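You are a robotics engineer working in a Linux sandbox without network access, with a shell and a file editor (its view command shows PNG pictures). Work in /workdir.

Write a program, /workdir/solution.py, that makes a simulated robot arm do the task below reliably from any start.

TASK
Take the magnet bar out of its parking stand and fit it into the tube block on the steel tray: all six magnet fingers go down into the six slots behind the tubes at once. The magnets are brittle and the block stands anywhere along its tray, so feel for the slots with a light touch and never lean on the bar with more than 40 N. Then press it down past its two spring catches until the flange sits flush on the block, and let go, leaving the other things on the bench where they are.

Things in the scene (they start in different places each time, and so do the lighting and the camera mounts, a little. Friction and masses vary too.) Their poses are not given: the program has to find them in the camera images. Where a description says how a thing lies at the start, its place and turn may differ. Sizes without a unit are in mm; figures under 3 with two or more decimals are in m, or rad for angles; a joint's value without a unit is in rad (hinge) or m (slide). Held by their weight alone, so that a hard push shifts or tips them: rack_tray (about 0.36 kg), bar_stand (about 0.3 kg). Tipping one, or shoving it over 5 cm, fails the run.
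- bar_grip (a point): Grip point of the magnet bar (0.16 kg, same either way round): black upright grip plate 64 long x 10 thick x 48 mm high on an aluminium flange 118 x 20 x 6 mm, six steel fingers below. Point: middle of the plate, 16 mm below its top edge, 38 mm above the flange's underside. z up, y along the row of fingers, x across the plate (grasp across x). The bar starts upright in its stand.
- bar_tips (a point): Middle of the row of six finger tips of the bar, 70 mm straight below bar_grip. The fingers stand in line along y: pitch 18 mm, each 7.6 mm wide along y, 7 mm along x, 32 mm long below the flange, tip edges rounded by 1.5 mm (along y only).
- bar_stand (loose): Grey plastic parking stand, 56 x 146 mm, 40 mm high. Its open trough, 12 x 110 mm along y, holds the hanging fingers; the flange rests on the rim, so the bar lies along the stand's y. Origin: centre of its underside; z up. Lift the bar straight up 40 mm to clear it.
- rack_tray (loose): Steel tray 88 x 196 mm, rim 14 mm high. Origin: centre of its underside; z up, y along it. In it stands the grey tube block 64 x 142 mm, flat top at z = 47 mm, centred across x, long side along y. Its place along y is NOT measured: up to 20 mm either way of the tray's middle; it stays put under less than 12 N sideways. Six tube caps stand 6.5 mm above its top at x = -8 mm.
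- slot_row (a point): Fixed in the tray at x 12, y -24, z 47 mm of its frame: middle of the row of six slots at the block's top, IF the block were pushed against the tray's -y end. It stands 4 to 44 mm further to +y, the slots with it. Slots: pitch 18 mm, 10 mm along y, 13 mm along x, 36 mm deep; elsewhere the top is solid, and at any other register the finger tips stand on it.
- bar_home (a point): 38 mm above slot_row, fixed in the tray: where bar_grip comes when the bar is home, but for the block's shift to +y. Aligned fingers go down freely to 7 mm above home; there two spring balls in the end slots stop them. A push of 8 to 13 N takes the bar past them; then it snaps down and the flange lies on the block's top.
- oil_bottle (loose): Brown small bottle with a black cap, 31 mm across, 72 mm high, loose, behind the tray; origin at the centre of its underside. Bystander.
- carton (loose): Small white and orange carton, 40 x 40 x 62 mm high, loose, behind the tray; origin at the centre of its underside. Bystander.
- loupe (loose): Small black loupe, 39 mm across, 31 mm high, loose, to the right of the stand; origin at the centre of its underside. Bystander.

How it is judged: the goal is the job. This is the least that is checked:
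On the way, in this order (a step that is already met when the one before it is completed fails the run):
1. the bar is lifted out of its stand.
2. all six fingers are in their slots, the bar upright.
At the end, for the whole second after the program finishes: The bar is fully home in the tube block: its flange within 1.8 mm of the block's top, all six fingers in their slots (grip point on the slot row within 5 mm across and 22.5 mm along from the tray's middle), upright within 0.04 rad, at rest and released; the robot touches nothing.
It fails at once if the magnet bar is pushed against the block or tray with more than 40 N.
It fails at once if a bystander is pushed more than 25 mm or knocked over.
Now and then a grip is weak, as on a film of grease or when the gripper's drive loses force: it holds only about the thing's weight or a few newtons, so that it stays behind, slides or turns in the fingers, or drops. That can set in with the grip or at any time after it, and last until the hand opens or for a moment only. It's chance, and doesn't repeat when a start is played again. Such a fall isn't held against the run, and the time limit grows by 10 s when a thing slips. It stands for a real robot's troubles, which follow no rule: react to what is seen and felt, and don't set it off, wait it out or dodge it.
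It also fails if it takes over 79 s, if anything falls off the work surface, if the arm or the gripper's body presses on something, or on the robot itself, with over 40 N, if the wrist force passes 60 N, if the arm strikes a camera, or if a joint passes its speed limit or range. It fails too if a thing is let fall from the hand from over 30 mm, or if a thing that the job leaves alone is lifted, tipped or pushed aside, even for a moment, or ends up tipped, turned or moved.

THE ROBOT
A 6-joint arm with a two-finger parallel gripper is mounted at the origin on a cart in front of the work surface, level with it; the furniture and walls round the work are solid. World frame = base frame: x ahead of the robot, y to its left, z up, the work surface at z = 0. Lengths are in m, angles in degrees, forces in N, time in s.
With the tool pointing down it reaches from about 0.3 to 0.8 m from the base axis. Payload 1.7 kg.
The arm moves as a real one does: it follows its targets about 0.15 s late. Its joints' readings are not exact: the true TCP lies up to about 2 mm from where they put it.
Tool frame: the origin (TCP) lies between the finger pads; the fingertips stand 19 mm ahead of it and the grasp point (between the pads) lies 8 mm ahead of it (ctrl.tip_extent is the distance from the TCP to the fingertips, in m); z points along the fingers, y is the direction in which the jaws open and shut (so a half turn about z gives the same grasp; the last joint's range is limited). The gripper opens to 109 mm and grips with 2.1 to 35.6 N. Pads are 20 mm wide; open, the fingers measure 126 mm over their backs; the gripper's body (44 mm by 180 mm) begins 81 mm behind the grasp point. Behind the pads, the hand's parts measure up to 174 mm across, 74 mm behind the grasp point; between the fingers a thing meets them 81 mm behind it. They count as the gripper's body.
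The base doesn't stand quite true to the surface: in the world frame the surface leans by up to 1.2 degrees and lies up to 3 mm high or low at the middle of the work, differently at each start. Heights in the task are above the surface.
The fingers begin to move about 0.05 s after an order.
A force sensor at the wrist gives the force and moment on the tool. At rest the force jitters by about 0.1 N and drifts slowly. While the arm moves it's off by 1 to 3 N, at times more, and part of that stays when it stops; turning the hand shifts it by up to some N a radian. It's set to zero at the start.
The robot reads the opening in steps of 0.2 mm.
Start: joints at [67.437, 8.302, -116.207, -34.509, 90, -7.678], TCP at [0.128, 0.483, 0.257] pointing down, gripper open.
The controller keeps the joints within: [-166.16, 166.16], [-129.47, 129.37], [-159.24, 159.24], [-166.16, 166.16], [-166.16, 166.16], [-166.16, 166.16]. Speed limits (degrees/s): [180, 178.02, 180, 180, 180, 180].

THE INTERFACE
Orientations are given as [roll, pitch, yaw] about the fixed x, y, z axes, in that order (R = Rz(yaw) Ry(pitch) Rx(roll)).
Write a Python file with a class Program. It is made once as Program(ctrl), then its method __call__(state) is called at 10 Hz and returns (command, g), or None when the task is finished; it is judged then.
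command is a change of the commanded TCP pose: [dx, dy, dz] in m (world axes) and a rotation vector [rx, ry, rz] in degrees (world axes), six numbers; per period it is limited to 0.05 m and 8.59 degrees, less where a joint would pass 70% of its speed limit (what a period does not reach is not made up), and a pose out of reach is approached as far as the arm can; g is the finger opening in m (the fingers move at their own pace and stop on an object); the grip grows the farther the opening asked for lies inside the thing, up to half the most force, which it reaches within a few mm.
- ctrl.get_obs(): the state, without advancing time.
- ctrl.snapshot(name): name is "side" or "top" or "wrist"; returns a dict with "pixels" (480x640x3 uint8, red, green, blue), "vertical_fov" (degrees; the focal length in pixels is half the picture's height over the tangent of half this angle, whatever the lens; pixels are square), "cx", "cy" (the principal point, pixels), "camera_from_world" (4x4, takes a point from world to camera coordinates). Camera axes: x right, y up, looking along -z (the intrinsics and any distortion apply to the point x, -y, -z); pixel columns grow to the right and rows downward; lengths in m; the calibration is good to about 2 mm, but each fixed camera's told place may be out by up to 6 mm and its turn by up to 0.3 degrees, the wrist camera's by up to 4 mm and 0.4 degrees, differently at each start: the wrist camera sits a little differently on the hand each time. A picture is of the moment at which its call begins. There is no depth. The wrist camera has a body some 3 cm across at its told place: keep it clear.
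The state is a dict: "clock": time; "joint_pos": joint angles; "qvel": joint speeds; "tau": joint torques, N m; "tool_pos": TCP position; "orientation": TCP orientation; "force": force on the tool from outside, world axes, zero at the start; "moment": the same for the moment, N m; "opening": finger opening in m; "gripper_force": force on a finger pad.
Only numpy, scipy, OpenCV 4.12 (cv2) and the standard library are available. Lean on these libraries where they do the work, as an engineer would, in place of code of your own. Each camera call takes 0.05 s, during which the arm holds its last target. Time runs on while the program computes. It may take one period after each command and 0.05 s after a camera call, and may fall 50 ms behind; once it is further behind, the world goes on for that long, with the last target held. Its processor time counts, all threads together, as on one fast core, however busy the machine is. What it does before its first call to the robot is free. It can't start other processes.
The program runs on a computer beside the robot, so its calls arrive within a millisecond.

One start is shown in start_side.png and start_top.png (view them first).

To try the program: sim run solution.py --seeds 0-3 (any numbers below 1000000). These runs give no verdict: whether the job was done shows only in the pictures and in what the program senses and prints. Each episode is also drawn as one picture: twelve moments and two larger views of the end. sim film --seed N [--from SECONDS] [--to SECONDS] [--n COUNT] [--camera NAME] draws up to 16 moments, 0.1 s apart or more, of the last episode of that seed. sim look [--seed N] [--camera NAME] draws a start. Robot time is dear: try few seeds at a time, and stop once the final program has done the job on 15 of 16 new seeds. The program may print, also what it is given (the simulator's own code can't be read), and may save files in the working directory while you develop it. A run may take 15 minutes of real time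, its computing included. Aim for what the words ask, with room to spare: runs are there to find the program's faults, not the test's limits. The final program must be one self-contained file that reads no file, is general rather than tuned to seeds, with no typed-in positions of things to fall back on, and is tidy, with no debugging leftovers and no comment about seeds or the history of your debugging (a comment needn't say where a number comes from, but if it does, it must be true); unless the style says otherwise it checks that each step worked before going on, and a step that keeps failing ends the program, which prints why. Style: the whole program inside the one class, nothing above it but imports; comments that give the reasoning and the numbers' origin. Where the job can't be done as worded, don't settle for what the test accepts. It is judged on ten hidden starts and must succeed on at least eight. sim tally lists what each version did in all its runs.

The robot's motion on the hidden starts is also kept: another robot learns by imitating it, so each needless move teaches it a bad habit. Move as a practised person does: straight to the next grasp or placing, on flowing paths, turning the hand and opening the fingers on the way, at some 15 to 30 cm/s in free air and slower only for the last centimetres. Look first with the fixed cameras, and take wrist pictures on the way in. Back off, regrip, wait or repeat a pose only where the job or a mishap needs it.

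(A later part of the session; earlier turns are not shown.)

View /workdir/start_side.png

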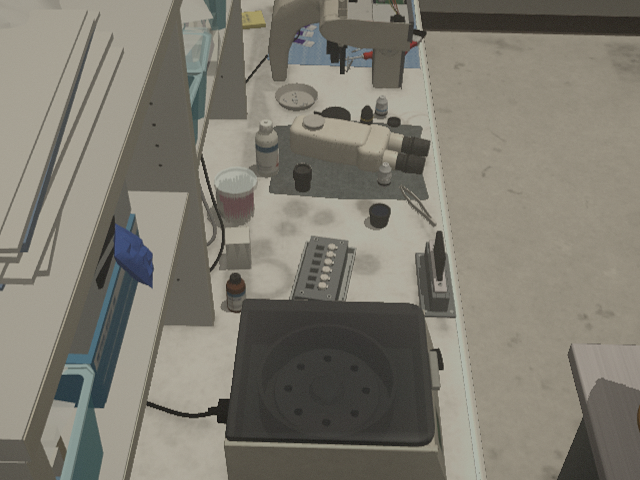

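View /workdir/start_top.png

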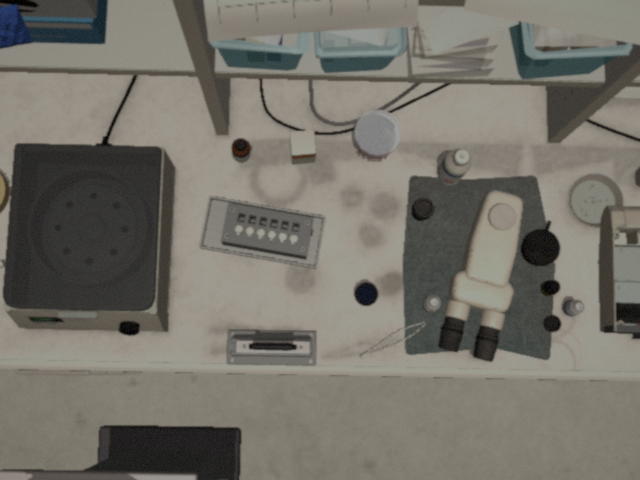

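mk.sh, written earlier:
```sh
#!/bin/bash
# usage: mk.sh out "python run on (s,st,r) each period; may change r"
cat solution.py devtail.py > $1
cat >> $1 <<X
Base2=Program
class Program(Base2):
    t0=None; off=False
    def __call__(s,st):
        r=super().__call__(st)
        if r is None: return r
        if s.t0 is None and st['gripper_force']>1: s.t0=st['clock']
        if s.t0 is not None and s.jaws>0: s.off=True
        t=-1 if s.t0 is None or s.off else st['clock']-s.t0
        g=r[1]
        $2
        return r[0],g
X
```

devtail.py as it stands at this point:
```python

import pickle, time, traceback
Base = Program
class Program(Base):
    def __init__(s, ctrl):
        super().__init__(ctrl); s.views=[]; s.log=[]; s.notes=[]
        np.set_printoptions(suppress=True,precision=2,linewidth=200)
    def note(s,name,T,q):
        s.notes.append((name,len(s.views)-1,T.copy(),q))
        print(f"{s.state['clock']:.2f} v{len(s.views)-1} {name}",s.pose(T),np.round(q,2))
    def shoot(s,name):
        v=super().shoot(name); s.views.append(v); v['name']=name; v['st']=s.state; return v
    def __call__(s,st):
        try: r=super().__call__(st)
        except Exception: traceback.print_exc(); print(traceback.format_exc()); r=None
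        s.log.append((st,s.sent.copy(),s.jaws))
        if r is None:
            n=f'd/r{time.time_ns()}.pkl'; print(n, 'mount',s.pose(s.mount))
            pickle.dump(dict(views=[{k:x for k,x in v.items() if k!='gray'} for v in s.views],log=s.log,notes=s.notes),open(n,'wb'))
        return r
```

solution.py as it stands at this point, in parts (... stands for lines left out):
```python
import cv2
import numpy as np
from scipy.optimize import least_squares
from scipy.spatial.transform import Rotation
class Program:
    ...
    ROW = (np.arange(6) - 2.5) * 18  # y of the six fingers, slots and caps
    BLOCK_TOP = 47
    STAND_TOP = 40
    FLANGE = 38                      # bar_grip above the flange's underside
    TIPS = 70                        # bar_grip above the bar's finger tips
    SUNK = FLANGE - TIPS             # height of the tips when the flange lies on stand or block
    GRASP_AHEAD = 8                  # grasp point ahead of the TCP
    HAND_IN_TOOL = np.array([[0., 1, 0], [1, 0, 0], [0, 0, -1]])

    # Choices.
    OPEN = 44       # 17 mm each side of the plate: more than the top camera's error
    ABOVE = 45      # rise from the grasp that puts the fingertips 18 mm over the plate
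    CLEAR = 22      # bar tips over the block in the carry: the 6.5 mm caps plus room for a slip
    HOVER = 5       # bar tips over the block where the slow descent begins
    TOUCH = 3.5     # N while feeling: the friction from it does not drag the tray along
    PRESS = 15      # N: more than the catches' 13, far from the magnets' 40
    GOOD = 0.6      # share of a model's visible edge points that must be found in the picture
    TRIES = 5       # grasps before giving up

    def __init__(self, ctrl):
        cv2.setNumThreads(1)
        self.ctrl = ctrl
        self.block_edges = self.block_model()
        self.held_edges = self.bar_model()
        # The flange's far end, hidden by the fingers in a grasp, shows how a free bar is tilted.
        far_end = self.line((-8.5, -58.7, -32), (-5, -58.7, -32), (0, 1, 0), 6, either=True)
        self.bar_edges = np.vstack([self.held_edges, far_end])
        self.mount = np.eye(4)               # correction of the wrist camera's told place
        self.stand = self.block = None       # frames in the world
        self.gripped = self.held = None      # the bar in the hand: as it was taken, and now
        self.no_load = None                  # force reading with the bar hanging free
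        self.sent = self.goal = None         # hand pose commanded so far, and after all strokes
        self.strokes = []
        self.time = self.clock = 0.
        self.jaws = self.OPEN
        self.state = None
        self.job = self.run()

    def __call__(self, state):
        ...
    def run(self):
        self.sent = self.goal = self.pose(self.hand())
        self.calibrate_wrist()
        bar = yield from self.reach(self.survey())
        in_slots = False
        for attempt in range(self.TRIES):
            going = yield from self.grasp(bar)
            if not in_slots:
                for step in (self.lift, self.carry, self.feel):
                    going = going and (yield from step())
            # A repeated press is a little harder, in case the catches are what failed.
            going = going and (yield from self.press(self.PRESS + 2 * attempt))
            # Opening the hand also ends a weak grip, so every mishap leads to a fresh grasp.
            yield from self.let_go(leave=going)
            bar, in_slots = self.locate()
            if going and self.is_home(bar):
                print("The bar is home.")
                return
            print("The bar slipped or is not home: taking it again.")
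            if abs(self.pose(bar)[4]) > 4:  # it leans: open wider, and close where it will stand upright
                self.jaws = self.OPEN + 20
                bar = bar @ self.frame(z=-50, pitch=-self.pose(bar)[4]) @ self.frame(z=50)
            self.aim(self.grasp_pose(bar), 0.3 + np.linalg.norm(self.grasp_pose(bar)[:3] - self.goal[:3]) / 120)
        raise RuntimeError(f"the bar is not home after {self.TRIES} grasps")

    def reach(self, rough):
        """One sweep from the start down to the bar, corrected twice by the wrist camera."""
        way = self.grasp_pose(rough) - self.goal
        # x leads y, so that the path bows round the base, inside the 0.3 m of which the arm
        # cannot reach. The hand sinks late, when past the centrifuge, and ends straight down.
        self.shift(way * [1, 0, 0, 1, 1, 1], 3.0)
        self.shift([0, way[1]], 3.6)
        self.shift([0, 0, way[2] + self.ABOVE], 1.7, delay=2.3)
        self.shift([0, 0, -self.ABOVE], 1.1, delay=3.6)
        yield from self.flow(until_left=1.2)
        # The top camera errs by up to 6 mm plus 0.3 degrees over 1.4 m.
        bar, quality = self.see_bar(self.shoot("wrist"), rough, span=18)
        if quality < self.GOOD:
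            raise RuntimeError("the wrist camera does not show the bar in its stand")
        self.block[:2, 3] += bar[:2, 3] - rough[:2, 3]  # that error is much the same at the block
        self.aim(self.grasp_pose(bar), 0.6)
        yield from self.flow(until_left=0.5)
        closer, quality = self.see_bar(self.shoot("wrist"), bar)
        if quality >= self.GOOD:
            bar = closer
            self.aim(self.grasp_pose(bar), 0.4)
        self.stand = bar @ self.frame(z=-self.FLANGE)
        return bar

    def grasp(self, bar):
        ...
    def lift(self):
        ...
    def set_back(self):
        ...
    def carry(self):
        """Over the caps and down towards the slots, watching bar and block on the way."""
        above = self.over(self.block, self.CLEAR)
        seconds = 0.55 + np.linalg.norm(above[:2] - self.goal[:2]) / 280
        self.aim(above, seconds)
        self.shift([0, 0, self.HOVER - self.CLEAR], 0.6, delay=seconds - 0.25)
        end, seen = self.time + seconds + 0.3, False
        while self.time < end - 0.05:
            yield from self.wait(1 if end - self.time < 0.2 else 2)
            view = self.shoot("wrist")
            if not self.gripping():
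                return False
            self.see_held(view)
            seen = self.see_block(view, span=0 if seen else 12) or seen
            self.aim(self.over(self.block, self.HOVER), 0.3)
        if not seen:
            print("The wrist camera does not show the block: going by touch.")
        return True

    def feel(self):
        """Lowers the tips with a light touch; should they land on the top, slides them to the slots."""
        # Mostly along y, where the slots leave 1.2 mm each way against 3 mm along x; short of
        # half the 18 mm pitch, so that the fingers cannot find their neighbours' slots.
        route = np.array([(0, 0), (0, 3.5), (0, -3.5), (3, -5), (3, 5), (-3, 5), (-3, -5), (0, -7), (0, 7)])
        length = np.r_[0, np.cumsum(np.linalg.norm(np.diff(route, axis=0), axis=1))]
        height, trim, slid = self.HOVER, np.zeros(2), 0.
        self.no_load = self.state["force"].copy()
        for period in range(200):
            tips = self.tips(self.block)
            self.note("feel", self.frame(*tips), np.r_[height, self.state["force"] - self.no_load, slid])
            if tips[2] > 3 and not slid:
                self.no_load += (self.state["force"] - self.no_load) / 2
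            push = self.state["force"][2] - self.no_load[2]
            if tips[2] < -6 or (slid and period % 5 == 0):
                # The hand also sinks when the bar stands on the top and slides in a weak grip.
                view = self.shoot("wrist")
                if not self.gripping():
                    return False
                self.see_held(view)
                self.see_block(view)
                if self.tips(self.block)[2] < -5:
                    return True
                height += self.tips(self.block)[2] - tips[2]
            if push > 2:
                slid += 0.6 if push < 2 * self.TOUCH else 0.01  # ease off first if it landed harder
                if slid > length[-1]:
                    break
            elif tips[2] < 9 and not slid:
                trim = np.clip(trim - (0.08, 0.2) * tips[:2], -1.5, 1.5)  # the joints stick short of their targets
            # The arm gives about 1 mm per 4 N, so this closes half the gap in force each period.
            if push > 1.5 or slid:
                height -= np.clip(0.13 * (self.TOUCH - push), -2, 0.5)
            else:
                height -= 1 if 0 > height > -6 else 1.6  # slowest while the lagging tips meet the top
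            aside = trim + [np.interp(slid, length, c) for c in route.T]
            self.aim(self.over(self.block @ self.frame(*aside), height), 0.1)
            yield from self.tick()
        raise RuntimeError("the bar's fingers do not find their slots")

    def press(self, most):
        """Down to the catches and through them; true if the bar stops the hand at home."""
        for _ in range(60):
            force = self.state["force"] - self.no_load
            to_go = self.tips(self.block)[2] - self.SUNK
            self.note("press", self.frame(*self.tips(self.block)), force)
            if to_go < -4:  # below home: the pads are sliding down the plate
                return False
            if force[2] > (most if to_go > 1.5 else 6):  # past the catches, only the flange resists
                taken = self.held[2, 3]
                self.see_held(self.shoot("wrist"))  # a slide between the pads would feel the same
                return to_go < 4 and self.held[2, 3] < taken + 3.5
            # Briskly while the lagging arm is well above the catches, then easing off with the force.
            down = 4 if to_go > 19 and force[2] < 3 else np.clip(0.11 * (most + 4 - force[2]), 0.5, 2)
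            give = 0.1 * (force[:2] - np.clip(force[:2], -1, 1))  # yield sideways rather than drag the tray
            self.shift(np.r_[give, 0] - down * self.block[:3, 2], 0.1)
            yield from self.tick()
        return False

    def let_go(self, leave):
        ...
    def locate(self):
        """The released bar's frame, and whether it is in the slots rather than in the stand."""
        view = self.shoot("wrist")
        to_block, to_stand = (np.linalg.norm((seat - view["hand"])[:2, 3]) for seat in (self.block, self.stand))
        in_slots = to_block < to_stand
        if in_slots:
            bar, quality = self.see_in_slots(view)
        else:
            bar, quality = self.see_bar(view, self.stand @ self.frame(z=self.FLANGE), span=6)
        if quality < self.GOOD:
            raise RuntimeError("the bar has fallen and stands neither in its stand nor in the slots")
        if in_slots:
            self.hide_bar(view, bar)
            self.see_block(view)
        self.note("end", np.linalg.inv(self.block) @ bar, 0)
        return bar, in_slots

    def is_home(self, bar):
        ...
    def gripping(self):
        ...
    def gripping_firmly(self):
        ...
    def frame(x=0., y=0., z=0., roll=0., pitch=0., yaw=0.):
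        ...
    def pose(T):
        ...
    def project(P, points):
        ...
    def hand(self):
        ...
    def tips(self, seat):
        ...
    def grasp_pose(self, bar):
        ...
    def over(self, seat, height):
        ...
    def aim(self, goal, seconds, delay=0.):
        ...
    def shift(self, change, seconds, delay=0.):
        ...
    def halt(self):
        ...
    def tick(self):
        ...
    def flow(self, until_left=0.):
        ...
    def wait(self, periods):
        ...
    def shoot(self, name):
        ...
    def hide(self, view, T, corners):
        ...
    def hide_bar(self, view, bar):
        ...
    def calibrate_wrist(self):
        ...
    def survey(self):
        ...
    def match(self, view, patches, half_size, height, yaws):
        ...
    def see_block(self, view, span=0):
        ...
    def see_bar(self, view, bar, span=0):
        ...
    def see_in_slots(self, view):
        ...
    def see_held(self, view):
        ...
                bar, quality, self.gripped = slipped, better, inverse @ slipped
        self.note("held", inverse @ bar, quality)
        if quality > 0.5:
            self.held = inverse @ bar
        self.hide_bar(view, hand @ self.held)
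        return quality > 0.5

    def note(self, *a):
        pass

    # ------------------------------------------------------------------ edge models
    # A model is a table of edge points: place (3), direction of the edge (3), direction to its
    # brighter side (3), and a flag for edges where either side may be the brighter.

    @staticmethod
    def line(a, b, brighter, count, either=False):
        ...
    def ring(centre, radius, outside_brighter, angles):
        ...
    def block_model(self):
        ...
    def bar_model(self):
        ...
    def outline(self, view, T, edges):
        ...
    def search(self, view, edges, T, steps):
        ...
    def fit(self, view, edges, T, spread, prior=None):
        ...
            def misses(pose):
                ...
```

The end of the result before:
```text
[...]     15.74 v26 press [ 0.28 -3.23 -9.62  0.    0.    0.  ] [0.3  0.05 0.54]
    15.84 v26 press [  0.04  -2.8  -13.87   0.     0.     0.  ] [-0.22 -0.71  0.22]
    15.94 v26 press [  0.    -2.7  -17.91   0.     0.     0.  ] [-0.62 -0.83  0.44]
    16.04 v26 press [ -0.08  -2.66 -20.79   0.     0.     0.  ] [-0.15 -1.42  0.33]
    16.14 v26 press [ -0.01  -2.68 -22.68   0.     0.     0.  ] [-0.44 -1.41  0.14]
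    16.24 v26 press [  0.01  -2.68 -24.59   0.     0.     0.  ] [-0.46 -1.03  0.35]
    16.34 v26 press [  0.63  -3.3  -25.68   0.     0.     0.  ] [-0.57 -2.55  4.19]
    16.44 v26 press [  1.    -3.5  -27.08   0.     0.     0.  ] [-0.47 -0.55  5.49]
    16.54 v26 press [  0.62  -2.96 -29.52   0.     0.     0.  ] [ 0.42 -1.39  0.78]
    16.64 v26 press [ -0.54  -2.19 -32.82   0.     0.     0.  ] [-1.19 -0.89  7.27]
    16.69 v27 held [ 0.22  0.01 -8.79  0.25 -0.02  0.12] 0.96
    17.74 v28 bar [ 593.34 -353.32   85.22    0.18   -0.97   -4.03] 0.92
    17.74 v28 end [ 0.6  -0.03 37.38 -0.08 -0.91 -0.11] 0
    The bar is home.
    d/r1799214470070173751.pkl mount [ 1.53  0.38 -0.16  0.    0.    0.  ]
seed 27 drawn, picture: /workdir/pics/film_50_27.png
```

```bash
cd /workdir; python3 - <<'E'
import re
s=open('solution.py').read()
def rep(a,b):
    global s
    assert a in s,a
    s=s.replace(a,b)
def cut(a,b,new):
    global s
    i=s.index(a); j=s.index(b,i); s=s[:i]+new+s[j:]
rep("""            # A repeated press is a little harder, in case the catches are what failed.
            going = going and (yield from self.press(self.PRESS + 2 * attempt))
""","""            # A repeated press is a little harder, in case the catches are what failed.
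            going = going and (yield from self.press(self.PRESS + 2 * attempt, regripped=in_slots))
""")
rep("bar, in_slots = self.locate()","bar, in_slots = yield from self.locate()")
rep('''    def press(self, most):
        """Down to the catches and through them; true if the bar stops the hand at home."""
''','''    def press(self, most, regripped):
        """Down to the catches and through them; true if the bar stops the hand at home."""
        # Past the catches only the flange resists, and 6 N show that. But a bar taken again on
        # the catches may be tilted, with one end still to go, and gets the whole force.
        flush = most if regripped else 6
''')
rep("else 6):  # past the catches, only the flange resists","else flush):")
cut("        view = self.shoot(\"wrist\")\n        to_block","        if in_slots:\n            bar, quality",'''        to_block, to_stand = (seat[:2, 3] - self.goal[:2] for seat in (self.block, self.stand))
        in_slots = np.linalg.norm(to_block) < np.linalg.norm(to_stand)
        way = to_block if in_slots else to_stand
        if np.linalg.norm(way) > 15:  # lost on the way: look from over the nearer of the two
            self.shift([*way, 15], 0.5 + np.linalg.norm(way) / 280)
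            yield from self.flow()
            yield from self.wait(2)
        view = self.shoot("wrist")
''')
cut("        end, seen = ","    def feel",'''        end, sightings = self.time + seconds + 0.3, [False]
        while self.time < end - 0.05:
            for _ in range(1 if end - self.time < 0.2 else 2):
                yield from self.tick()
                if not self.gripping():
                    return False
            view = self.shoot("wrist")
            self.see_held(view)
            # The search stays short of the 18 mm pitch, at which the slots repeat.
            sightings.append(self.see_block(view, span=0 if sightings[-1] else 12))
            self.aim(self.over(self.block, self.HOVER), 0.3)
        if not any(sightings):
            print("The wrist camera does not show the block: going by touch.")
        return True

''')
cut("            if push > 2:\n","            aside =",'''            if push > 2:
                slid += 0.6
                if slid > length[-1]:
                    break
            elif tips[2] < 9 and not slid:  # the joints stick about 1 mm short of their targets
                trim = np.clip(trim - (0.08, 0.2) * tips[:2], -1.5, 1.5)
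            if push > 1.5 or slid:
                # The arm gives about 1 mm per 4 N. Its joints stick, so aim for a band of force.
                height += np.clip(0.25 * (push - np.clip(push, *self.TOUCH)), -0.7, 0.5)
            else:
                height -= 1 if 0 > height > -6 else 1.6  # slowest while the lagging tips meet the top
''')
rep("    TOUCH = 3.5     # N while feeling: the friction from it does not drag the tray along","    TOUCH = 3, 6    # N while feeling: clear of the sensor's error, too light to drag the tray")
s=re.sub(r"\n *self\.note\(.*\)(?=\n)","",s)
rep("    def note(self, *a):\n        pass\n\n","")
open('solution.py','w').write(s)
E
cat > devtail.py <<'E'

import pickle, time, traceback
Base = Program
class Program(Base):
    def __init__(s, ctrl):
        super().__init__(ctrl); s.views=[]; s.log=[]; s.notes=[]
        np.set_printoptions(suppress=True,precision=2,linewidth=200)
    def note(s,name,T,q):
        s.notes.append((name,len(s.views)-1,T.copy(),q))
        print(f"{s.state['clock']:.2f} v{len(s.views)-1} {name}",s.pose(T),np.round(q,2))
    def shoot(s,name):
        v=super().shoot(name); s.views.append(v); v['name']=name; v['st']=s.state; return v
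    def see_held(s,v):
        r=super().see_held(v); s.note('held',s.held,r*1.); return r
    def see_block(s,v,span=0):
        r=super().see_block(v,span); s.note('block',s.block,r*1.); return r
    def see_bar(s,*a,**k):
        r=super().see_bar(*a,**k); s.note('bar',*r); return r
    def is_home(s,bar):
        s.note('end',np.linalg.inv(s.block)@bar,0); return super().is_home(bar)
    def __call__(s,st):
        try: r=super().__call__(st)
        except Exception: print(traceback.format_exc()); r=None
        s.log.append((st,s.sent.copy(),s.jaws))
        if s.no_load is not None and s.gripping(): s.note('feel',s.frame(*s.tips(s.block)),st['force']-s.no_load)
        if r is None:
            n=f'd/r{time.time_ns()}.pkl'; print(n)
            pickle.dump(dict(views=[{k:x for k,x in v.items() if k!='gray'} for v in s.views],log=s.log,notes=s.notes),open(n,'wb'))
        return r
E
./mk.sh b.py "pass"; cat >> b.py <<'E'
    def see_block(s,v,span=0):
        if getattr(s,'done',0): s.block=s.block@s.frame(0,-4.2,0)
        r=super().see_block(v,span)
        s.done=r or getattr(s,'done',0)
        if s.done: s.block=s.block@s.frame(0,4.2,0)
        return r
    def locate(s):
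        s.block=s.block@s.frame(0,-4.2,0); s.done=0; s.see_block=lambda v,span=0: Base.see_block(s,v,span)
        return super().locate()
E
./mk.sh a.py "if 0.65<t<1.0: g=0.015"; ./mk.sh c1.py "if 1.0<t<2.2: g=0.00997"; ./mk.sh c2.py "if 3.0<t: g=0.00993"
sim run b.py --seeds 27-27 > ob.txt; sim run a.py --seeds 28-28 >oa.txt; sim run c1.py --seeds 29-29 >o1.txt; sim run c2.py --seeds 30-30 >o2.txt;  awk '$1>8.0 || /seed|[a-z] /&&!/ v[0-9]/' ob.txt| grep -v -E ' block| held' | cut -c1-120; grep -h -v -E ' block| feel' oa.txt o1.txt o2.txt
```

```text
seed 27: ran (15.43 s, 0.13 s of it while the program computed)
  peaks (forces smoothed over 0.04 s; joint_speed as a share of its limit): {'wrist_N': 11.44, 'joint_speed': 0.38}
  printed:
    8.03 v12 feel [ 1.88 -0.46  1.73  0.    0.    0.  ] [0.11 0.09 0.7 ]
    8.13 v12 feel [ 1.28 -0.08 -0.12  0.    0.    0.  ] [ 0.44 -0.03 -0.04]
    8.23 v12 feel [ 0.99  0.09 -1.33  0.    0.    0.  ] [-0.65  0.23  3.37]
    8.33 v12 feel [ 1.39 -0.16 -1.37  0.    0.    0.  ] [-0.82  0.14  5.7 ]
    8.43 v12 feel [ 1.42 -0.18 -1.42  0.    0.    0.  ] [-1.01  0.04  8.3 ]
    8.58 v13 feel [ 1.3  -0.01 -0.78  0.    0.    0.  ] [-1.29 -0.12  9.73]
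    8.68 v13 feel [ 1.3  -0.02 -0.79  0.    0.    0.  ] [-1.19 -0.32 11.18]
    8.78 v13 feel [ 1.3   0.02 -0.78  0.    0.    0.  ] [-1.04 -0.67 11.73]
    8.88 v13 feel [ 1.33  0.15 -0.8   0.    0.    0.  ] [-1.61 -2.71 12.38]
    8.98 v13 feel [ 1.34  0.2  -0.8   0.    0.    0.  ] [-1.78 -3.16 12.67]
    9.13 v14 feel [ 1.26 -0.01 -1.48  0.    0.    0.  ] [-1.39 -2.55 10.83]
    9.23 v14 feel [ 1.26 -0.03 -1.48  0.    0.    0.  ] [-1.28 -2.57  9.63]
    9.33 v14 feel [ 1.27 -0.01 -1.47  0.    0.    0.  ] [-1.17 -2.57  9.61]
    9.43 v14 feel [ 1.26  0.02 -1.4   0.    0.    0.  ] [-0.47 -2.1   7.35]
    9.53 v14 feel [ 1.06  0.22 -1.42  0.    0.    0.  ] [ 0.62 -2.29  8.2 ]
    9.68 v15 feel [ 0.86  0.63 -0.88  0.    0.    0.  ] [ 0.91 -2.15  8.29]
    9.78 v15 feel [ 0.8   0.7  -0.86  0.    0.    0.  ] [ 0.81 -1.58  7.4 ]
    9.88 v15 feel [ 0.68  0.78 -0.86  0.    0.    0.  ] [ 1.28 -1.49  6.95]
    9.98 v15 feel [-0.25  0.9  -0.79  0.    0.    0.  ] [ 0.63 -0.01  2.97]
    10.08 v15 feel [-1.35  0.17 -0.7   0.    0.    0.  ] [ 0.06  0.09 -0.37]
    10.23 v16 feel [-1.09 -2.03  0.67  0.    0.    0.  ] [-0.1  -0.06 -0.29]
    10.33 v16 feel [-0.81 -2.62  1.28  0.    0.    0.  ] [-0.03 -0.2  -0.18]
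    10.43 v16 feel [-0.57 -2.76  1.57  0.    0.    0.  ] [-0.34  0.05 -0.02]
    10.53 v16 feel [-0.55 -2.79  1.6   0.    0.    0.  ] [-0.35 -0.13 -0.24]
    10.63 v16 feel [-0.54 -2.8   1.61  0.    0.    0.  ] [-0.23 -0.01 -0.11]
    10.78 v17 feel [-0.56 -2.85  1.49  0.    0.    0.  ] [-0.35 -0.05 -0.21]
    10.88 v17 feel [ 0.03 -3.22  1.97  0.    0.    0.  ] [ 0.07 -0.18  0.41]
    10.98 v17 feel [ 0.43 -3.48  1.41  0.    0.    0.  ] [ 0.05 -0.03  0.02]
    11.08 v17 feel [ 0.44 -3.49 -0.07  0.    0.    0.  ] [0.1  0.53 0.12]
    11.18 v17 feel [ 0.52 -3.54 -1.24  0.    0.    0.  ] [-0.25  0.11  0.21]
    11.33 v18 feel [ 0.92 -3.42 -1.68  0.    0.    0.  ] [-0.06 -0.07  0.05]
    11.43 v18 feel [ 1.05 -3.52 -2.16  0.    0.    0.  ] [-0.08  0.06  0.05]
    11.53 v18 feel [ 0.81 -3.36 -3.13  0.    0.    0.  ] [ 0.07 -0.03  0.02]
    11.63 v18 feel [ 0.34 -3.07 -4.44  0.    0.    0.  ] [-0.29 -0.1   0.32]
    11.73 v18 feel [ 0.18 -2.96 -5.37  0.    0.    0.  ] [0.07 0.02 0.24]
    11.88 v19 feel [ 0.07 -3.11 -7.11  0.    0.    0.  ] [0.05 0.08 0.05]
    11.98 v19 feel [ 0.15 -3.15 -7.85  0.    0.    0.  ] [ 0.05 -0.09  0.07]
    12.08 v19 feel [  0.36  -3.27 -10.1    0.     0.     0.  ] [-0.15  0.11  0.46]
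    12.18 v19 feel [  0.04  -3.07 -14.32   0.     0.     0.  ] [-0.47 -0.24  0.67]
    12.28 v19 feel [ -0.34  -3.05 -18.61   0.     0.     0.  ] [-0.26 -0.14 -0.17]
    12.38 v19 feel [ -0.52  -3.19 -21.54   0.     0.     0.  ] [ 0.17 -0.08  0.21]
    12.48 v19 feel [ -0.26  -3.35 -23.22   0.     0.     0.  ] [-0.21  0.06  0.19]
    12.58 v19 feel [ -0.12  -3.45 -24.93   0.     0.     0.  ] [0.04 0.05 0.23]
    12.68 v19 feel [  0.26  -3.87 -26.38   0.     0.     0.  ] [-0.5  -0.91  2.82]
    12.78 v19 feel [  0.96  -4.21 -27.36   0.     0.     0.  ] [0.1  0.63 5.5 ]
    12.88 v19 feel [  0.52  -3.88 -29.72   0.     0.     0.  ] [ 0.99 -0.06  1.76]
    13.03 v20 feel [  0.03  -3.77 -33.52   0.     0.     0.  ] [-2.16 -1.62  6.5 ]
    13.13 v20 feel [  0.43  -3.97 -33.54   0.     0.     0.  ] [-1.98  0.87  9.55]
    14.08 v21 end [ 0.07  0.02 37.33 -0.12 -1.03  0.13] 0
    The bar is home.
    d/r1799214548674217233.pkl
seed 27 drawn, picture: /workdir/pics/film_51_27.png
seed 28: ran (15.95 s, 0.15 s of it while the program computed)
  peaks (forces smoothed over 0.04 s; joint_speed as a share of its limit): {'wrist_N': 9.82, 'joint_speed': 0.34}
  printed:
    3.75 v2 bar [ 421.76 -290.83   76.31    0.1    -0.36  -24.1 ] 1.0
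    4.40 v3 bar [ 421.19 -290.63   77.4     0.3    -0.49  -24.2 ] 0.98
    5.45 v4 held [ 0.15 -0.44 -8.98  0.19 -0.01  0.02] 1.0
    5.90 v5 held [ 0.15 -0.38 -8.92  0.19  0.    0.05] 1.0
    6.15 v6 held [ 0.13 -0.41 -8.93  0.19 -0.01  0.  ] 1.0
    7.60 v7 bar [ 421.74 -290.6    77.05    0.29   -0.58  -25.36] 0.95
    The bar slipped or is not home: taking it again.
    9.15 v8 held [ 0.18 -0.69 -8.84  0.19  0.04  0.03] 1.0
    9.60 v9 held [ 0.15 -0.64 -8.75  0.19  0.09  0.04] 1.0
    9.85 v10 held [ 0.13 -0.64 -8.77  0.19  0.08  0.02] 1.0
    10.10 v11 held [ 0.15 -0.64 -8.8   0.14  0.1   0.01] 1.0
    10.35 v12 held [ 0.07 -0.13 -8.14  0.23  0.04  0.07] 1.0
    10.60 v13 held [ 0.18 -0.6  -8.69  0.16  0.07 -0.1 ] 1.0
    10.85 v14 held [ 0.2  -0.69 -8.9   0.19  0.03  0.1 ] 1.0
    11.10 v15 held [ 0.17 -0.78 -8.98  0.18  0.08 -0.02] 1.0
    11.35 v16 held [ 0.16 -0.65 -8.78  0.18  0.08  0.06] 1.0
    12.50 v17 held [ 0.15 -0.67 -8.79  0.2   0.07  0.05] 1.0
    13.55 v18 held [ 0.17 -0.77 -8.93  0.19  0.07  0.02] 1.0
    14.60 v19 end [ 0.46  0.22 37.63 -0.37 -0.88 -0.34] 0
    The bar is home.
    d/r1799214567282274333.pkl
seed 28 drawn, picture: /workdir/pics/film_52_28.png
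1 run
seed 29: ran (12.28 s, 0.08 s of it while the program computed)
  peaks (forces smoothed over 0.04 s; joint_speed as a share of its limit): {'wrist_N': 14.73, 'joint_speed': 0.34}
  printed:
    3.73 v2 bar [ 392.29 -274.47   73.53   -0.17   -0.08   -9.8 ] 0.92
    4.38 v3 bar [ 392.11 -273.08   76.67   -0.72   -0.12   -9.6 ] 0.91
    5.43 v4 held [ 0.31 -0.54 -9.83 -0.91  0.18  0.34] 1.0
    5.88 v5 held [ 0.28 -0.53 -9.8  -0.95  0.24  0.23] 1.0
    6.13 v6 held [ 0.19 -0.54 -9.84 -0.96  0.21  0.17] 1.0
    6.38 v7 held [ 0.26 -0.63 -9.92 -0.98  0.2   0.14] 1.0
    6.63 v8 held [  0.43  -0.69 -10.29  -0.99   0.3    0.33] 1.0
    6.88 v9 held [ 0.3  -0.62 -9.89 -0.97  0.22  0.18] 1.0
    7.13 v10 held [  0.29  -0.63 -10.15  -0.92   0.17   0.22] 1.0
    7.38 v11 held [  0.28  -0.72 -10.28  -0.95   0.19   0.23] 1.0
    7.63 v12 held [  0.24  -0.59 -10.06  -0.96   0.26   0.27] 1.0
    8.78 v13 held [  0.22  -0.64 -10.12  -0.96   0.24   0.28] 1.0
    9.93 v14 held [ 0.18 -0.59 -9.94 -0.96  0.22  0.32] 1.0
    10.98 v15 end [ 0.72  0.67 36.64 -1.08 -0.27 -0.07] 0
    The bar is home.
    d/r1799214585711929744.pkl
seed 29 drawn, picture: /workdir/pics/film_53_29.png
1 run
seed 30: ran (12.57 s, 0.27 s of it while the program computed)
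  peaks (forces smoothed over 0.04 s; joint_speed as a share of its limit): {'wrist_N': 6.19, 'joint_speed': 0.4}
  printed:
    3.74 v2 bar [ 430.96 -344.78   72.01   -0.3    -0.21    0.61] 0.96
    4.39 v3 bar [ 431.11 -343.96   72.86   -0.46   -0.34    0.65] 0.98
    5.44 v4 held [ 0.33 -0.44 -8.02 -0.6   0.14  0.23] 1.0
    5.89 v5 held [ 0.3  -0.42 -7.91 -0.63  0.18  0.05] 1.0
    6.14 v6 held [ 0.31 -0.34 -8.06 -0.62  0.18  0.14] 1.0
    6.39 v7 held [ 0.3  -0.2  -7.53 -0.62  0.17  0.25] 1.0
    6.64 v8 held [ 0.23 -0.1  -7.47 -0.58  0.11  0.01] 1.0
    6.89 v9 held [ 0.24 -0.06 -7.48 -0.58  0.12 -0.03] 1.0
    7.14 v10 held [ 0.29 -0.24 -7.76 -0.6   0.12  0.08] 1.0
    7.39 v11 held [ 0.31 -0.35 -7.89 -0.64  0.18  0.02] 1.0
    7.64 v12 held [ 0.34 -0.36 -7.91 -0.63  0.2   0.14] 1.0
    8.79 v13 held [ 0.33 -0.45 -8.   -0.63  0.18  0.1 ] 1.0
    10.04 v14 held [ 0.23  0.09 -6.06 -0.63  0.19  0.04] 1.0
    11.09 v15 end [-0.46  0.47 37.12 -0.76 -0.6  -0.35] 0
    The bar is home.
    d/r1799214603390783069.pkl
seed 30 drawn, picture: /workdir/pics/film_54_30.png
1 run
```

```bash
cd /workdir; ./mk.sh c1.py "if 1.1<t<1.5: g=0.00999"; ./mk.sh c2.py "if 2.9<t: g=0.00997"; sim run c1.py --seeds 31-31 >o1.txt; sim run c2.py --seeds 32-32 >o2.txt;  grep -h -v -E ' block| feel' o1.txt o2.txt | awk '$1>6 || !/ v[0-9]/'; cat > pl.py <<'E'
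import pickle,numpy as np
L=pickle.load(open('d/r1799214585711929744.pkl','rb'))['log']
t=np.array([s['clock'] for s,_,_ in L]);P=np.array([s['tool_pos'] for s,_,_ in L])*1e3
v=np.linalg.norm(np.diff(P,axis=0),axis=1)/np.diff(t)/10
print(' '.join(f'{a:.1f}:{b:.0f}' for a,b in zip(t,v)));print('min radius',np.hypot(P[:,0],P[:,1]).min(), 'joints',np.min([s['joint_pos'] for s,_,_ in L],0),np.max([s['joint_pos'] for s,_,_ in L],0))
E
python3 pl.py
```

```text
seed 31: ran (9.8 s, 0.25 s of it while the program computed)
  peaks (forces smoothed over 0.04 s; joint_speed as a share of its limit): {'wrist_N': 3.0, 'joint_speed': 0.44}
  printed:
    6.14 v6 held [ 0.56  0.34 -8.99 -0.74  0.06 -0.03] 1.0
    6.39 v7 held [ 0.38  0.35 -8.99 -0.72  0.   -0.4 ] 1.0
    6.64 v8 held [ 0.34  0.67 -8.33 -0.64 -0.04 -0.28] 1.0
    6.89 v9 held [  0.31   1.   -12.38  -0.63  -0.08  -0.67] 1.0
    Stopped: the bar has fallen and stands neither in its stand nor in the slots.
    d/r1799214649687669553.pkl
seed 31 drawn, picture: /workdir/pics/film_55_31.png
1 run
seed 32: ran (13.94 s, 0.09 s of it while the program computed)
  peaks (forces smoothed over 0.04 s; joint_speed as a share of its limit): {'wrist_N': 24.62, 'joint_speed': 0.41}
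  printed:
    6.14 v6 held [ 0.25  0.56 -7.9  -0.39  0.13 -0.19] 1.0
    6.39 v7 held [ 0.3   0.57 -7.89 -0.39  0.12 -0.05] 1.0
    6.64 v8 held [ 0.31  0.47 -8.05 -0.41  0.13 -0.23] 1.0
    6.89 v9 held [ 0.23  0.73 -7.54 -0.35  0.1  -0.24] 1.0
    7.14 v10 held [ 0.28  0.5  -7.94 -0.37  0.1  -0.19] 1.0
    7.39 v11 held [ 0.25  0.54 -7.91 -0.37  0.1  -0.17] 1.0
    7.54 v12 held [ 0.25  0.51 -7.93 -0.36  0.12 -0.17] 1.0
    8.69 v13 held [ 0.28  0.48 -8.61 -0.4   0.16 -0.26] 1.0
    9.84 v14 held [ 0.12  4.1  -3.41 -1.35 -0.01  0.04] 1.0
    The bar slipped or is not home: taking it again.
    11.14 v16 held [ 0.16 -0.14 -7.89 -0.82 -0.04 -0.26] 1.0
    11.59 v17 held [-0.03  0.3  -6.12 -0.87 -0.02 -0.41] 1.0
    12.64 v18 end [ 2.29  0.36 37.47 -0.73 -0.44 -0.56] 0
    The bar is home.
    d/r1799214673375696716.pkl
seed 32 drawn, picture: /workdir/pics/film_56_32.png
1 run
0.0:0 0.3:1 0.4:7 0.5:11 0.6:13 0.7:16 0.8:18 0.9:21 1.0:23 1.1:25 1.2:27 1.3:29 1.4:30 1.5:31 1.6:32 1.7:33 1.8:34 1.9:34 2.0:34 2.1:33 2.2:33 2.3:33 2.4:32 2.5:31 2.6:30 2.7:28 2.8:27 2.9:26 3.0:24 3.1:23 3.2:21 3.3:19 3.4:17 3.5:15 3.6:13 3.7:9 3.8:8 3.9:11 4.0:10 4.1:8 4.2:7 4.3:7 4.5:6 4.6:6 4.7:4 4.8:2 4.9:1 5.0:0 5.1:0 5.2:0 5.3:0 5.4:0 5.5:3 5.6:9 5.7:12 5.8:12 6.0:10 6.1:7 6.2:7 6.3:10 6.5:18 6.6:19 6.7:24 6.8:21 7.0:21 7.1:16 7.2:11 7.3:6 7.5:5 7.6:2 7.7:1 7.8:3 7.9:2 8.0:2 8.1:1 8.2:1 8.3:1 8.4:1 8.5:1 8.6:1 8.7:2 8.9:2 9.0:4 9.1:4 9.2:3 9.3:2 9.4:1 9.5:1 9.6:2 9.7:4 9.8:1 9.9:1 10.0:1 10.1:0 10.2:1 10.3:2 10.4:6 10.5:11 10.6:13 10.7:10 10.8:5
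min radius 318.62716259467766 joints [ -43.14077247  -25.11958995 -142.55604376  -75.57669458   89.99843487
 -123.4774506 ] [ 67.43637054  46.57786552 -91.06420337 -28.23178159  90.1617045
  -7.67734277]
```

```bash
cd /workdir; python3 - <<'E'
s=open('solution.py').read()
def rep(a,b):
    global s
    assert a in s,a
    s=s.replace(a,b)
rep("[1, 0, 0, 1, 1, 1], 3.0)","[1, 0, 0, 1, 1, 1], 3.3)")
rep("way[1]], 3.6)","way[1]], 4.0)")
rep("1.7, delay=2.3)","1.7, delay=2.6)")
rep("1.1, delay=3.6)","1.1, delay=3.9)")
rep("self.PRESS + 2 * attempt","self.PRESS + attempt")
rep("        # x leads y, so that the path bows round the base, inside the 0.3 m of which the arm\n        # cannot reach. The hand sinks late, when past the centrifuge, and ends straight down.",
    "        # x leads y, so that the path bows round the 0.3 m about the base that the arm cannot\n        # reach. The hand sinks late, when past the centrifuge, and ends straight down.\n        # The times keep the top speed near 30 cm/s over the 0.8 m or so.")
open('solution.py','w').write(s)
E
sed -n 60,290p solution.py; awk 'length>125' solution.py
```

View /workdir/pics/film_55_31.png

```text
        self.job = self.run()

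    def __call__(self, state):
        self.state = state
        try:
            return next(self.job, None)
        except RuntimeError as why:
            print(f"Stopped: {why}.")
            return None

    # ------------------------------------------------------------------ the job

    def run(self):
        self.sent = self.goal = self.pose(self.hand())
        self.calibrate_wrist()
        bar = yield from self.reach(self.survey())
        in_slots = False
        for attempt in range(self.TRIES):
            going = yield from self.grasp(bar)
            if not in_slots:
                for step in (self.lift, self.carry, self.feel):
                    going = going and (yield from step())
            # A repeated press is a little harder, in case the catches are what failed.
            going = going and (yield from self.press(self.PRESS + attempt, regripped=in_slots))
            # Opening the hand also ends a weak grip, so every mishap leads to a fresh grasp.
            yield from self.let_go(leave=going)
            bar, in_slots = yield from self.locate()
            if going and self.is_home(bar):
                print("The bar is home.")
                return
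            print("The bar slipped or is not home: taking it again.")
            if abs(self.pose(bar)[4]) > 4:  # it leans: open wider, and close where it will stand upright
                self.jaws = self.OPEN + 20
                bar = bar @ self.frame(z=-50, pitch=-self.pose(bar)[4]) @ self.frame(z=50)
            self.aim(self.grasp_pose(bar), 0.3 + np.linalg.norm(self.grasp_pose(bar)[:3] - self.goal[:3]) / 120)
        raise RuntimeError(f"the bar is not home after {self.TRIES} grasps")

    def reach(self, rough):
        """One sweep from the start down to the bar, corrected twice by the wrist camera."""
        way = self.grasp_pose(rough) - self.goal
        # x leads y, so that the path bows round the 0.3 m about the base that the arm cannot
        # reach. The hand sinks late, when past the centrifuge, and ends straight down.
        # The times keep the top speed near 30 cm/s over the 0.8 m or so.
        self.shift(way * [1, 0, 0, 1, 1, 1], 3.3)
        self.shift([0, way[1]], 4.0)
        self.shift([0, 0, way[2] + self.ABOVE], 1.7, delay=2.6)
        self.shift([0, 0, -self.ABOVE], 1.1, delay=3.9)
        yield from self.flow(until_left=1.2)
        # The top camera errs by up to 6 mm plus 0.3 degrees over 1.4 m.
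        bar, quality = self.see_bar(self.shoot("wrist"), rough, span=18)
        if quality < self.GOOD:
            raise RuntimeError("the wrist camera does not show the bar in its stand")
        self.block[:2, 3] += bar[:2, 3] - rough[:2, 3]  # that error is much the same at the block
        self.aim(self.grasp_pose(bar), 0.6)
        yield from self.flow(until_left=0.5)
        closer, quality = self.see_bar(self.shoot("wrist"), bar)
        if quality >= self.GOOD:
            bar = closer
            self.aim(self.grasp_pose(bar), 0.4)
        self.stand = bar @ self.frame(z=-self.FLANGE)
        return bar

    def grasp(self, bar):
        """Closes on the plate; true if it is held firmly."""
        yield from self.flow()
        yield from self.tick()  # the arm is 0.15 s behind
        self.jaws = 0
        for _ in range(8):
            yield from self.tick()
            if self.gripping_firmly():
                break
        # The pads centre and square the plate; the rest of its pose stays as it was seen.
        _, y, z, roll, _, _ = self.pose(np.linalg.inv(self.hand()) @ bar)
        self.gripped = self.held = self.frame(0, y, z, roll)
        holding = self.gripping_firmly() and self.see_held(self.shoot("wrist"))
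        self.gripped = self.held
        return holding

    def lift(self):
        """Straight up out of the stand. A bar that slips is set back while it is over the trough."""
        taken = self.held
        self.shift([0, 0, self.over(self.block, self.CLEAR)[2] - self.goal[2]], 0.7)
        for period in range(6):
            yield from self.tick()
            holding = self.gripping_firmly()
            if holding and period in (3, 5):
                holding = self.see_held(self.shoot("wrist"))
            _, _, drop, turn, _, _ = self.pose(self.held) - self.pose(taken)
            if not holding or drop < -3 or abs(turn) > 3:
                yield from self.set_back()
                return False
        return True

    def set_back(self):
        """Lowers a slipping bar until it rests in the stand again, so that it is not let fall."""
        self.halt()
        self.aim(self.over(self.stand, self.tips(self.stand)[2]), 0.3)
        no_load = self.state["force"][2]
        for _ in range(25):
            yield from self.tick()
            if not self.gripping():
                break
            self.see_held(self.shoot("wrist"))
            height = self.tips(self.stand)[2]
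            if height < self.SUNK + 3 or self.state["force"][2] - no_load > 7:
                break
            if not self.strokes:
                self.aim(self.over(self.stand, max(height - 10, self.SUNK)), 0.1)

    def carry(self):
        """Over the caps and down towards the slots, watching bar and block on the way."""
        above = self.over(self.block, self.CLEAR)
        seconds = 0.55 + np.linalg.norm(above[:2] - self.goal[:2]) / 280
        self.aim(above, seconds)
        self.shift([0, 0, self.HOVER - self.CLEAR], 0.6, delay=seconds - 0.25)
        end, sightings = self.time + seconds + 0.3, [False]
        while self.time < end - 0.05:
            for _ in range(1 if end - self.time < 0.2 else 2):
                yield from self.tick()
                if not self.gripping():
                    return False
            view = self.shoot("wrist")
            self.see_held(view)
            # The search stays short of the 18 mm pitch, at which the slots repeat.
            sightings.append(self.see_block(view, span=0 if sightings[-1] else 12))
            self.aim(self.over(self.block, self.HOVER), 0.3)
        if not any(sightings):
            print("The wrist camera does not show the block: going by touch.")
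        return True

    def feel(self):
        """Lowers the tips with a light touch; should they land on the top, slides them to the slots."""
        # Mostly along y, where the slots leave 1.2 mm each way against 3 mm along x; short of
        # half the 18 mm pitch, so that the fingers cannot find their neighbours' slots.
        route = np.array([(0, 0), (0, 3.5), (0, -3.5), (3, -5), (3, 5), (-3, 5), (-3, -5), (0, -7), (0, 7)])
        length = np.r_[0, np.cumsum(np.linalg.norm(np.diff(route, axis=0), axis=1))]
        height, trim, slid = self.HOVER, np.zeros(2), 0.
        self.no_load = self.state["force"].copy()
        for period in range(200):
            tips = self.tips(self.block)
            if tips[2] > 3 and not slid:
                self.no_load += (self.state["force"] - self.no_load) / 2
            push = self.state["force"][2] - self.no_load[2]
            if tips[2] < -6 or (slid and period % 5 == 0):
                # The hand also sinks when the bar stands on the top and slides in a weak grip.
                view = self.shoot("wrist")
                if not self.gripping():
                    return False
                self.see_held(view)
                self.see_block(view)
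                if self.tips(self.block)[2] < -5:
                    return True
                height += self.tips(self.block)[2] - tips[2]
            if push > 2:
                slid += 0.6
                if slid > length[-1]:
                    break
            elif tips[2] < 9 and not slid:  # the joints stick about 1 mm short of their targets
                trim = np.clip(trim - (0.08, 0.2) * tips[:2], -1.5, 1.5)
            if push > 1.5 or slid:
                # The arm gives about 1 mm per 4 N. Its joints stick, so aim for a band of force.
                height += np.clip(0.25 * (push - np.clip(push, *self.TOUCH)), -0.7, 0.5)
            else:
                height -= 1 if 0 > height > -6 else 1.6  # slowest while the lagging tips meet the top
            aside = trim + [np.interp(slid, length, c) for c in route.T]
            self.aim(self.over(self.block @ self.frame(*aside), height), 0.1)
            yield from self.tick()
        raise RuntimeError("the bar's fingers do not find their slots")

    def press(self, most, regripped):
        """Down to the catches and through them; true if the bar stops the hand at home."""
        # Past the catches only the flange resists, and 6 N show that. But a bar taken again on
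        # the catches may be tilted, with one end still to go, and gets the whole force.
        flush = most if regripped else 6
        for _ in range(60):
            force = self.state["force"] - self.no_load
            to_go = self.tips(self.block)[2] - self.SUNK
            if to_go < -4:  # below home: the pads are sliding down the plate
                return False
            if force[2] > (most if to_go > 1.5 else flush):
                taken = self.held[2, 3]
                self.see_held(self.shoot("wrist"))  # a slide between the pads would feel the same
                return to_go < 4 and self.held[2, 3] < taken + 3.5
            # Briskly while the lagging arm is well above the catches, then easing off with the force.
            down = 4 if to_go > 19 and force[2] < 3 else np.clip(0.11 * (most + 4 - force[2]), 0.5, 2)
            give = 0.1 * (force[:2] - np.clip(force[:2], -1, 1))  # yield sideways rather than drag the tray
            self.shift(np.r_[give, 0] - down * self.block[:3, 2], 0.1)
            yield from self.tick()
        return False

    def let_go(self, leave):
        """Unloads the arm and opens; rises clear of the plate if the job seems done."""
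        self.halt()
        self.shift([0, 0, self.hand()[2, 3] - self.goal[2]], 0.2)
        yield from self.tick()
        self.jaws = self.OPEN
        yield from self.wait(2)
        if leave:
            self.shift([0, 0, self.ABOVE], 0.6)
        yield from self.flow()
        yield from self.tick()
        self.no_load = self.state["force"].copy()

    def locate(self):
        """The released bar's frame, and whether it is in the slots rather than in the stand."""
        to_block, to_stand = (seat[:2, 3] - self.goal[:2] for seat in (self.block, self.stand))
        in_slots = np.linalg.norm(to_block) < np.linalg.norm(to_stand)
        way = to_block if in_slots else to_stand
        if np.linalg.norm(way) > 15:  # lost on the way: look from over the nearer of the two
            self.shift([*way, 15], 0.5 + np.linalg.norm(way) / 280)
            yield from self.flow()
            yield from self.wait(2)
        view = self.shoot("wrist")
        if in_slots:
            bar, quality = self.see_in_slots(view)
        else:
            bar, quality = self.see_bar(view, self.stand @ self.frame(z=self.FLANGE), span=6)
        if quality < self.GOOD:
            raise RuntimeError("the bar has fallen and stands neither in its stand nor in the slots")
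        if in_slots:
            self.hide_bar(view, bar)
            self.see_block(view)
        return bar, in_slots

    def is_home(self, bar):
        """On the catches the bar stands 7 mm high, or tilts by 4 degrees with only one end down."""
        x, y, z, roll, pitch, _ = self.pose(np.linalg.inv(self.block) @ bar)
        return abs(x) < 5 and abs(y) < 2.5 and z < self.FLANGE + 2 and max(abs(roll), abs(pitch)) < 3

    def gripping(self):
        return 0.007 < self.state["opening"] < 0.013  # the plate is 10 mm thick
            profile = cv2.remap(view["gray"], np.float32(at[:, None] + across[:, None] * normal[:, None]), None, cv2.INTER_CUBIC)
```

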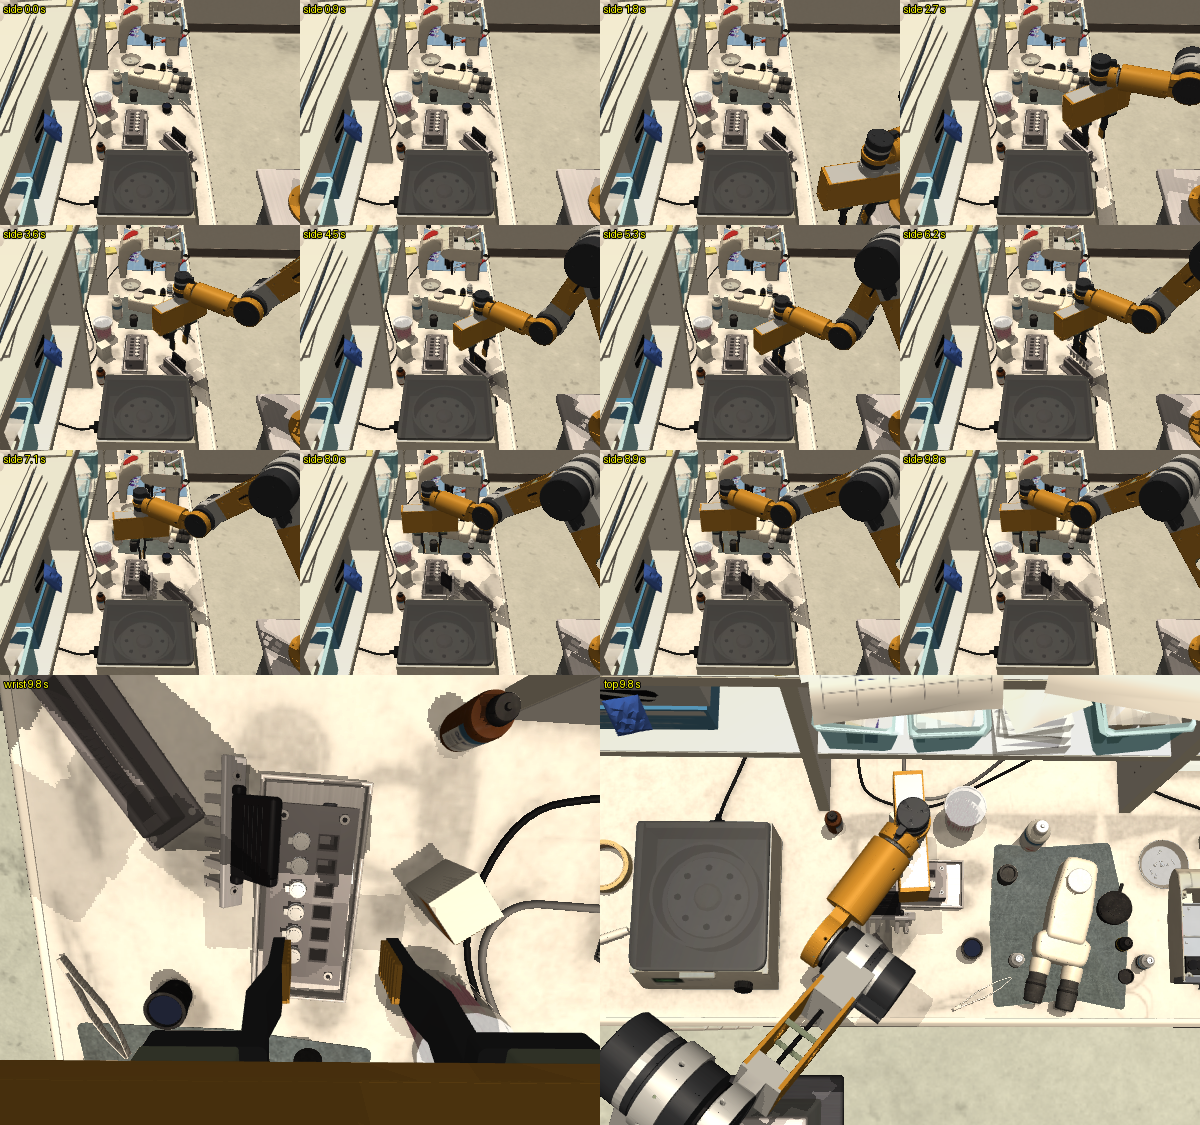

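```bash
cd /workdir; python3 - <<'E'
s=open('solution.py').read()
def rep(a,b):
    global s
    assert a in s,a
    s=s.replace(a,b)
def cut(a,b,new):
    global s
    i=s.index(a); j=s.index(b,i); s=s[:i]+new+s[j:]
cut("        yield from self.flow(until_left=1.2)","        self.stand = bar @",'''        bar, seen = rough, False
        for left, seconds in ((1.2, 0.6), (0.5, 0.4)):
            yield from self.flow(until_left=left)
            # The top camera errs by up to 6 mm plus 0.3 degrees over 1.4 m.
            closer, quality = self.see_bar(self.shoot("wrist"), bar, span=0 if seen else 18)
            if quality >= self.GOOD:
                bar, seen = closer, True
                self.aim(self.grasp_pose(bar), seconds)
        if not seen:
            raise RuntimeError("the wrist camera does not show the bar in its stand")
        self.block[:2, 3] += bar[:2, 3] - rough[:2, 3]  # that error is much the same at the block
''')
rep('''                view = self.shoot("wrist")
                if not self.gripping():
                    return False
                self.see_held(view)
                self.see_block(view)
                if self.tips''','''                view = self.shoot("wrist")
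                self.see_held(view)
                self.see_block(view)
                if self.tips''')
rep('''        for period in range(200):
''','''        for period in range(200):
            if not self.gripping():
                return False
''')
rep("            if to_go < -4:  # below home: the pads are sliding down the plate","            if not self.gripping() or to_go < -4:  # below home, the pads are sliding down the plate")
rep('''            profile = cv2.remap(view["gray"], np.float32(at[:, None] + across[:, None] * normal[:, None]), None, cv2.INTER_CUBIC)
''','''            samples = np.float32(at[:, None] + across[:, None] * normal[:, None])
            profile = cv2.remap(view["gray"], samples, None, cv2.INTER_CUBIC)
''')
rep("        self.stand = self.block = None       # frames","        self.stand = self.block = None       # frames")
open('solution.py','w').write(s)
E
python3 -m pyflakes solution.py 2>&1 | head; sim run solution.py --seeds 200-207 | tee f1.txt
```

```text
seed 200: ran (12.73 s, 0.08 s of it while the program computed)
  peaks (forces smoothed over 0.04 s; joint_speed as a share of its limit): {'wrist_N': 15.8, 'joint_speed': 0.33}
  printed:
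    The bar is home.
seed 201: ran (12.59 s, 0.09 s of it while the program computed)
  peaks (forces smoothed over 0.04 s; joint_speed as a share of its limit): {'wrist_N': 14.39, 'joint_speed': 0.37}
  printed:
    The bar is home.
seed 202: ran (12.59 s, 0.09 s of it while the program computed)
  peaks (forces smoothed over 0.04 s; joint_speed as a share of its limit): {'wrist_N': 12.36, 'joint_speed': 0.32}
  printed:
    The bar is home.
seed 203: ran (12.49 s, 0.09 s of it while the program computed)
  peaks (forces smoothed over 0.04 s; joint_speed as a share of its limit): {'wrist_N': 9.61, 'joint_speed': 0.41}
  printed:
    The bar is home.
seed 204: ran (12.59 s, 0.09 s of it while the program computed)
  peaks (forces smoothed over 0.04 s; joint_speed as a share of its limit): {'wrist_N': 11.43, 'joint_speed': 0.42}
  printed:
    The bar is home.
seed 205: ran (12.49 s, 0.09 s of it while the program computed)
  peaks (forces smoothed over 0.04 s; joint_speed as a share of its limit): {'wrist_N': 13.26, 'joint_speed': 0.34}
  printed:
    The bar is home.
seed 206: ran (12.49 s, 0.09 s of it while the program computed)
  peaks (forces smoothed over 0.04 s; joint_speed as a share of its limit): {'wrist_N': 19.02, 'joint_speed': 0.32}
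  printed:
    The bar is home.
seed 207: ran (12.6 s, 0.1 s of it while the program computed)
  peaks (forces smoothed over 0.04 s; joint_speed as a share of its limit): {'wrist_N': 15.28, 'joint_speed': 0.33}
  printed:
    The bar is home.
seed 200 drawn, picture: /workdir/pics/film_64_200.png
seed 201 drawn, picture: /workdir/pics/film_64_201.png
seed 202 drawn, picture: /workdir/pics/film_64_202.png
seed 203 drawn, picture: /workdir/pics/film_64_203.png
seed 204 drawn, picture: /workdir/pics/film_64_204.png
seed 205 drawn, picture: /workdir/pics/film_64_205.png
seed 206 drawn, picture: /workdir/pics/film_64_206.png
seed 207 drawn, picture: /workdir/pics/film_64_207.png
8 run
```

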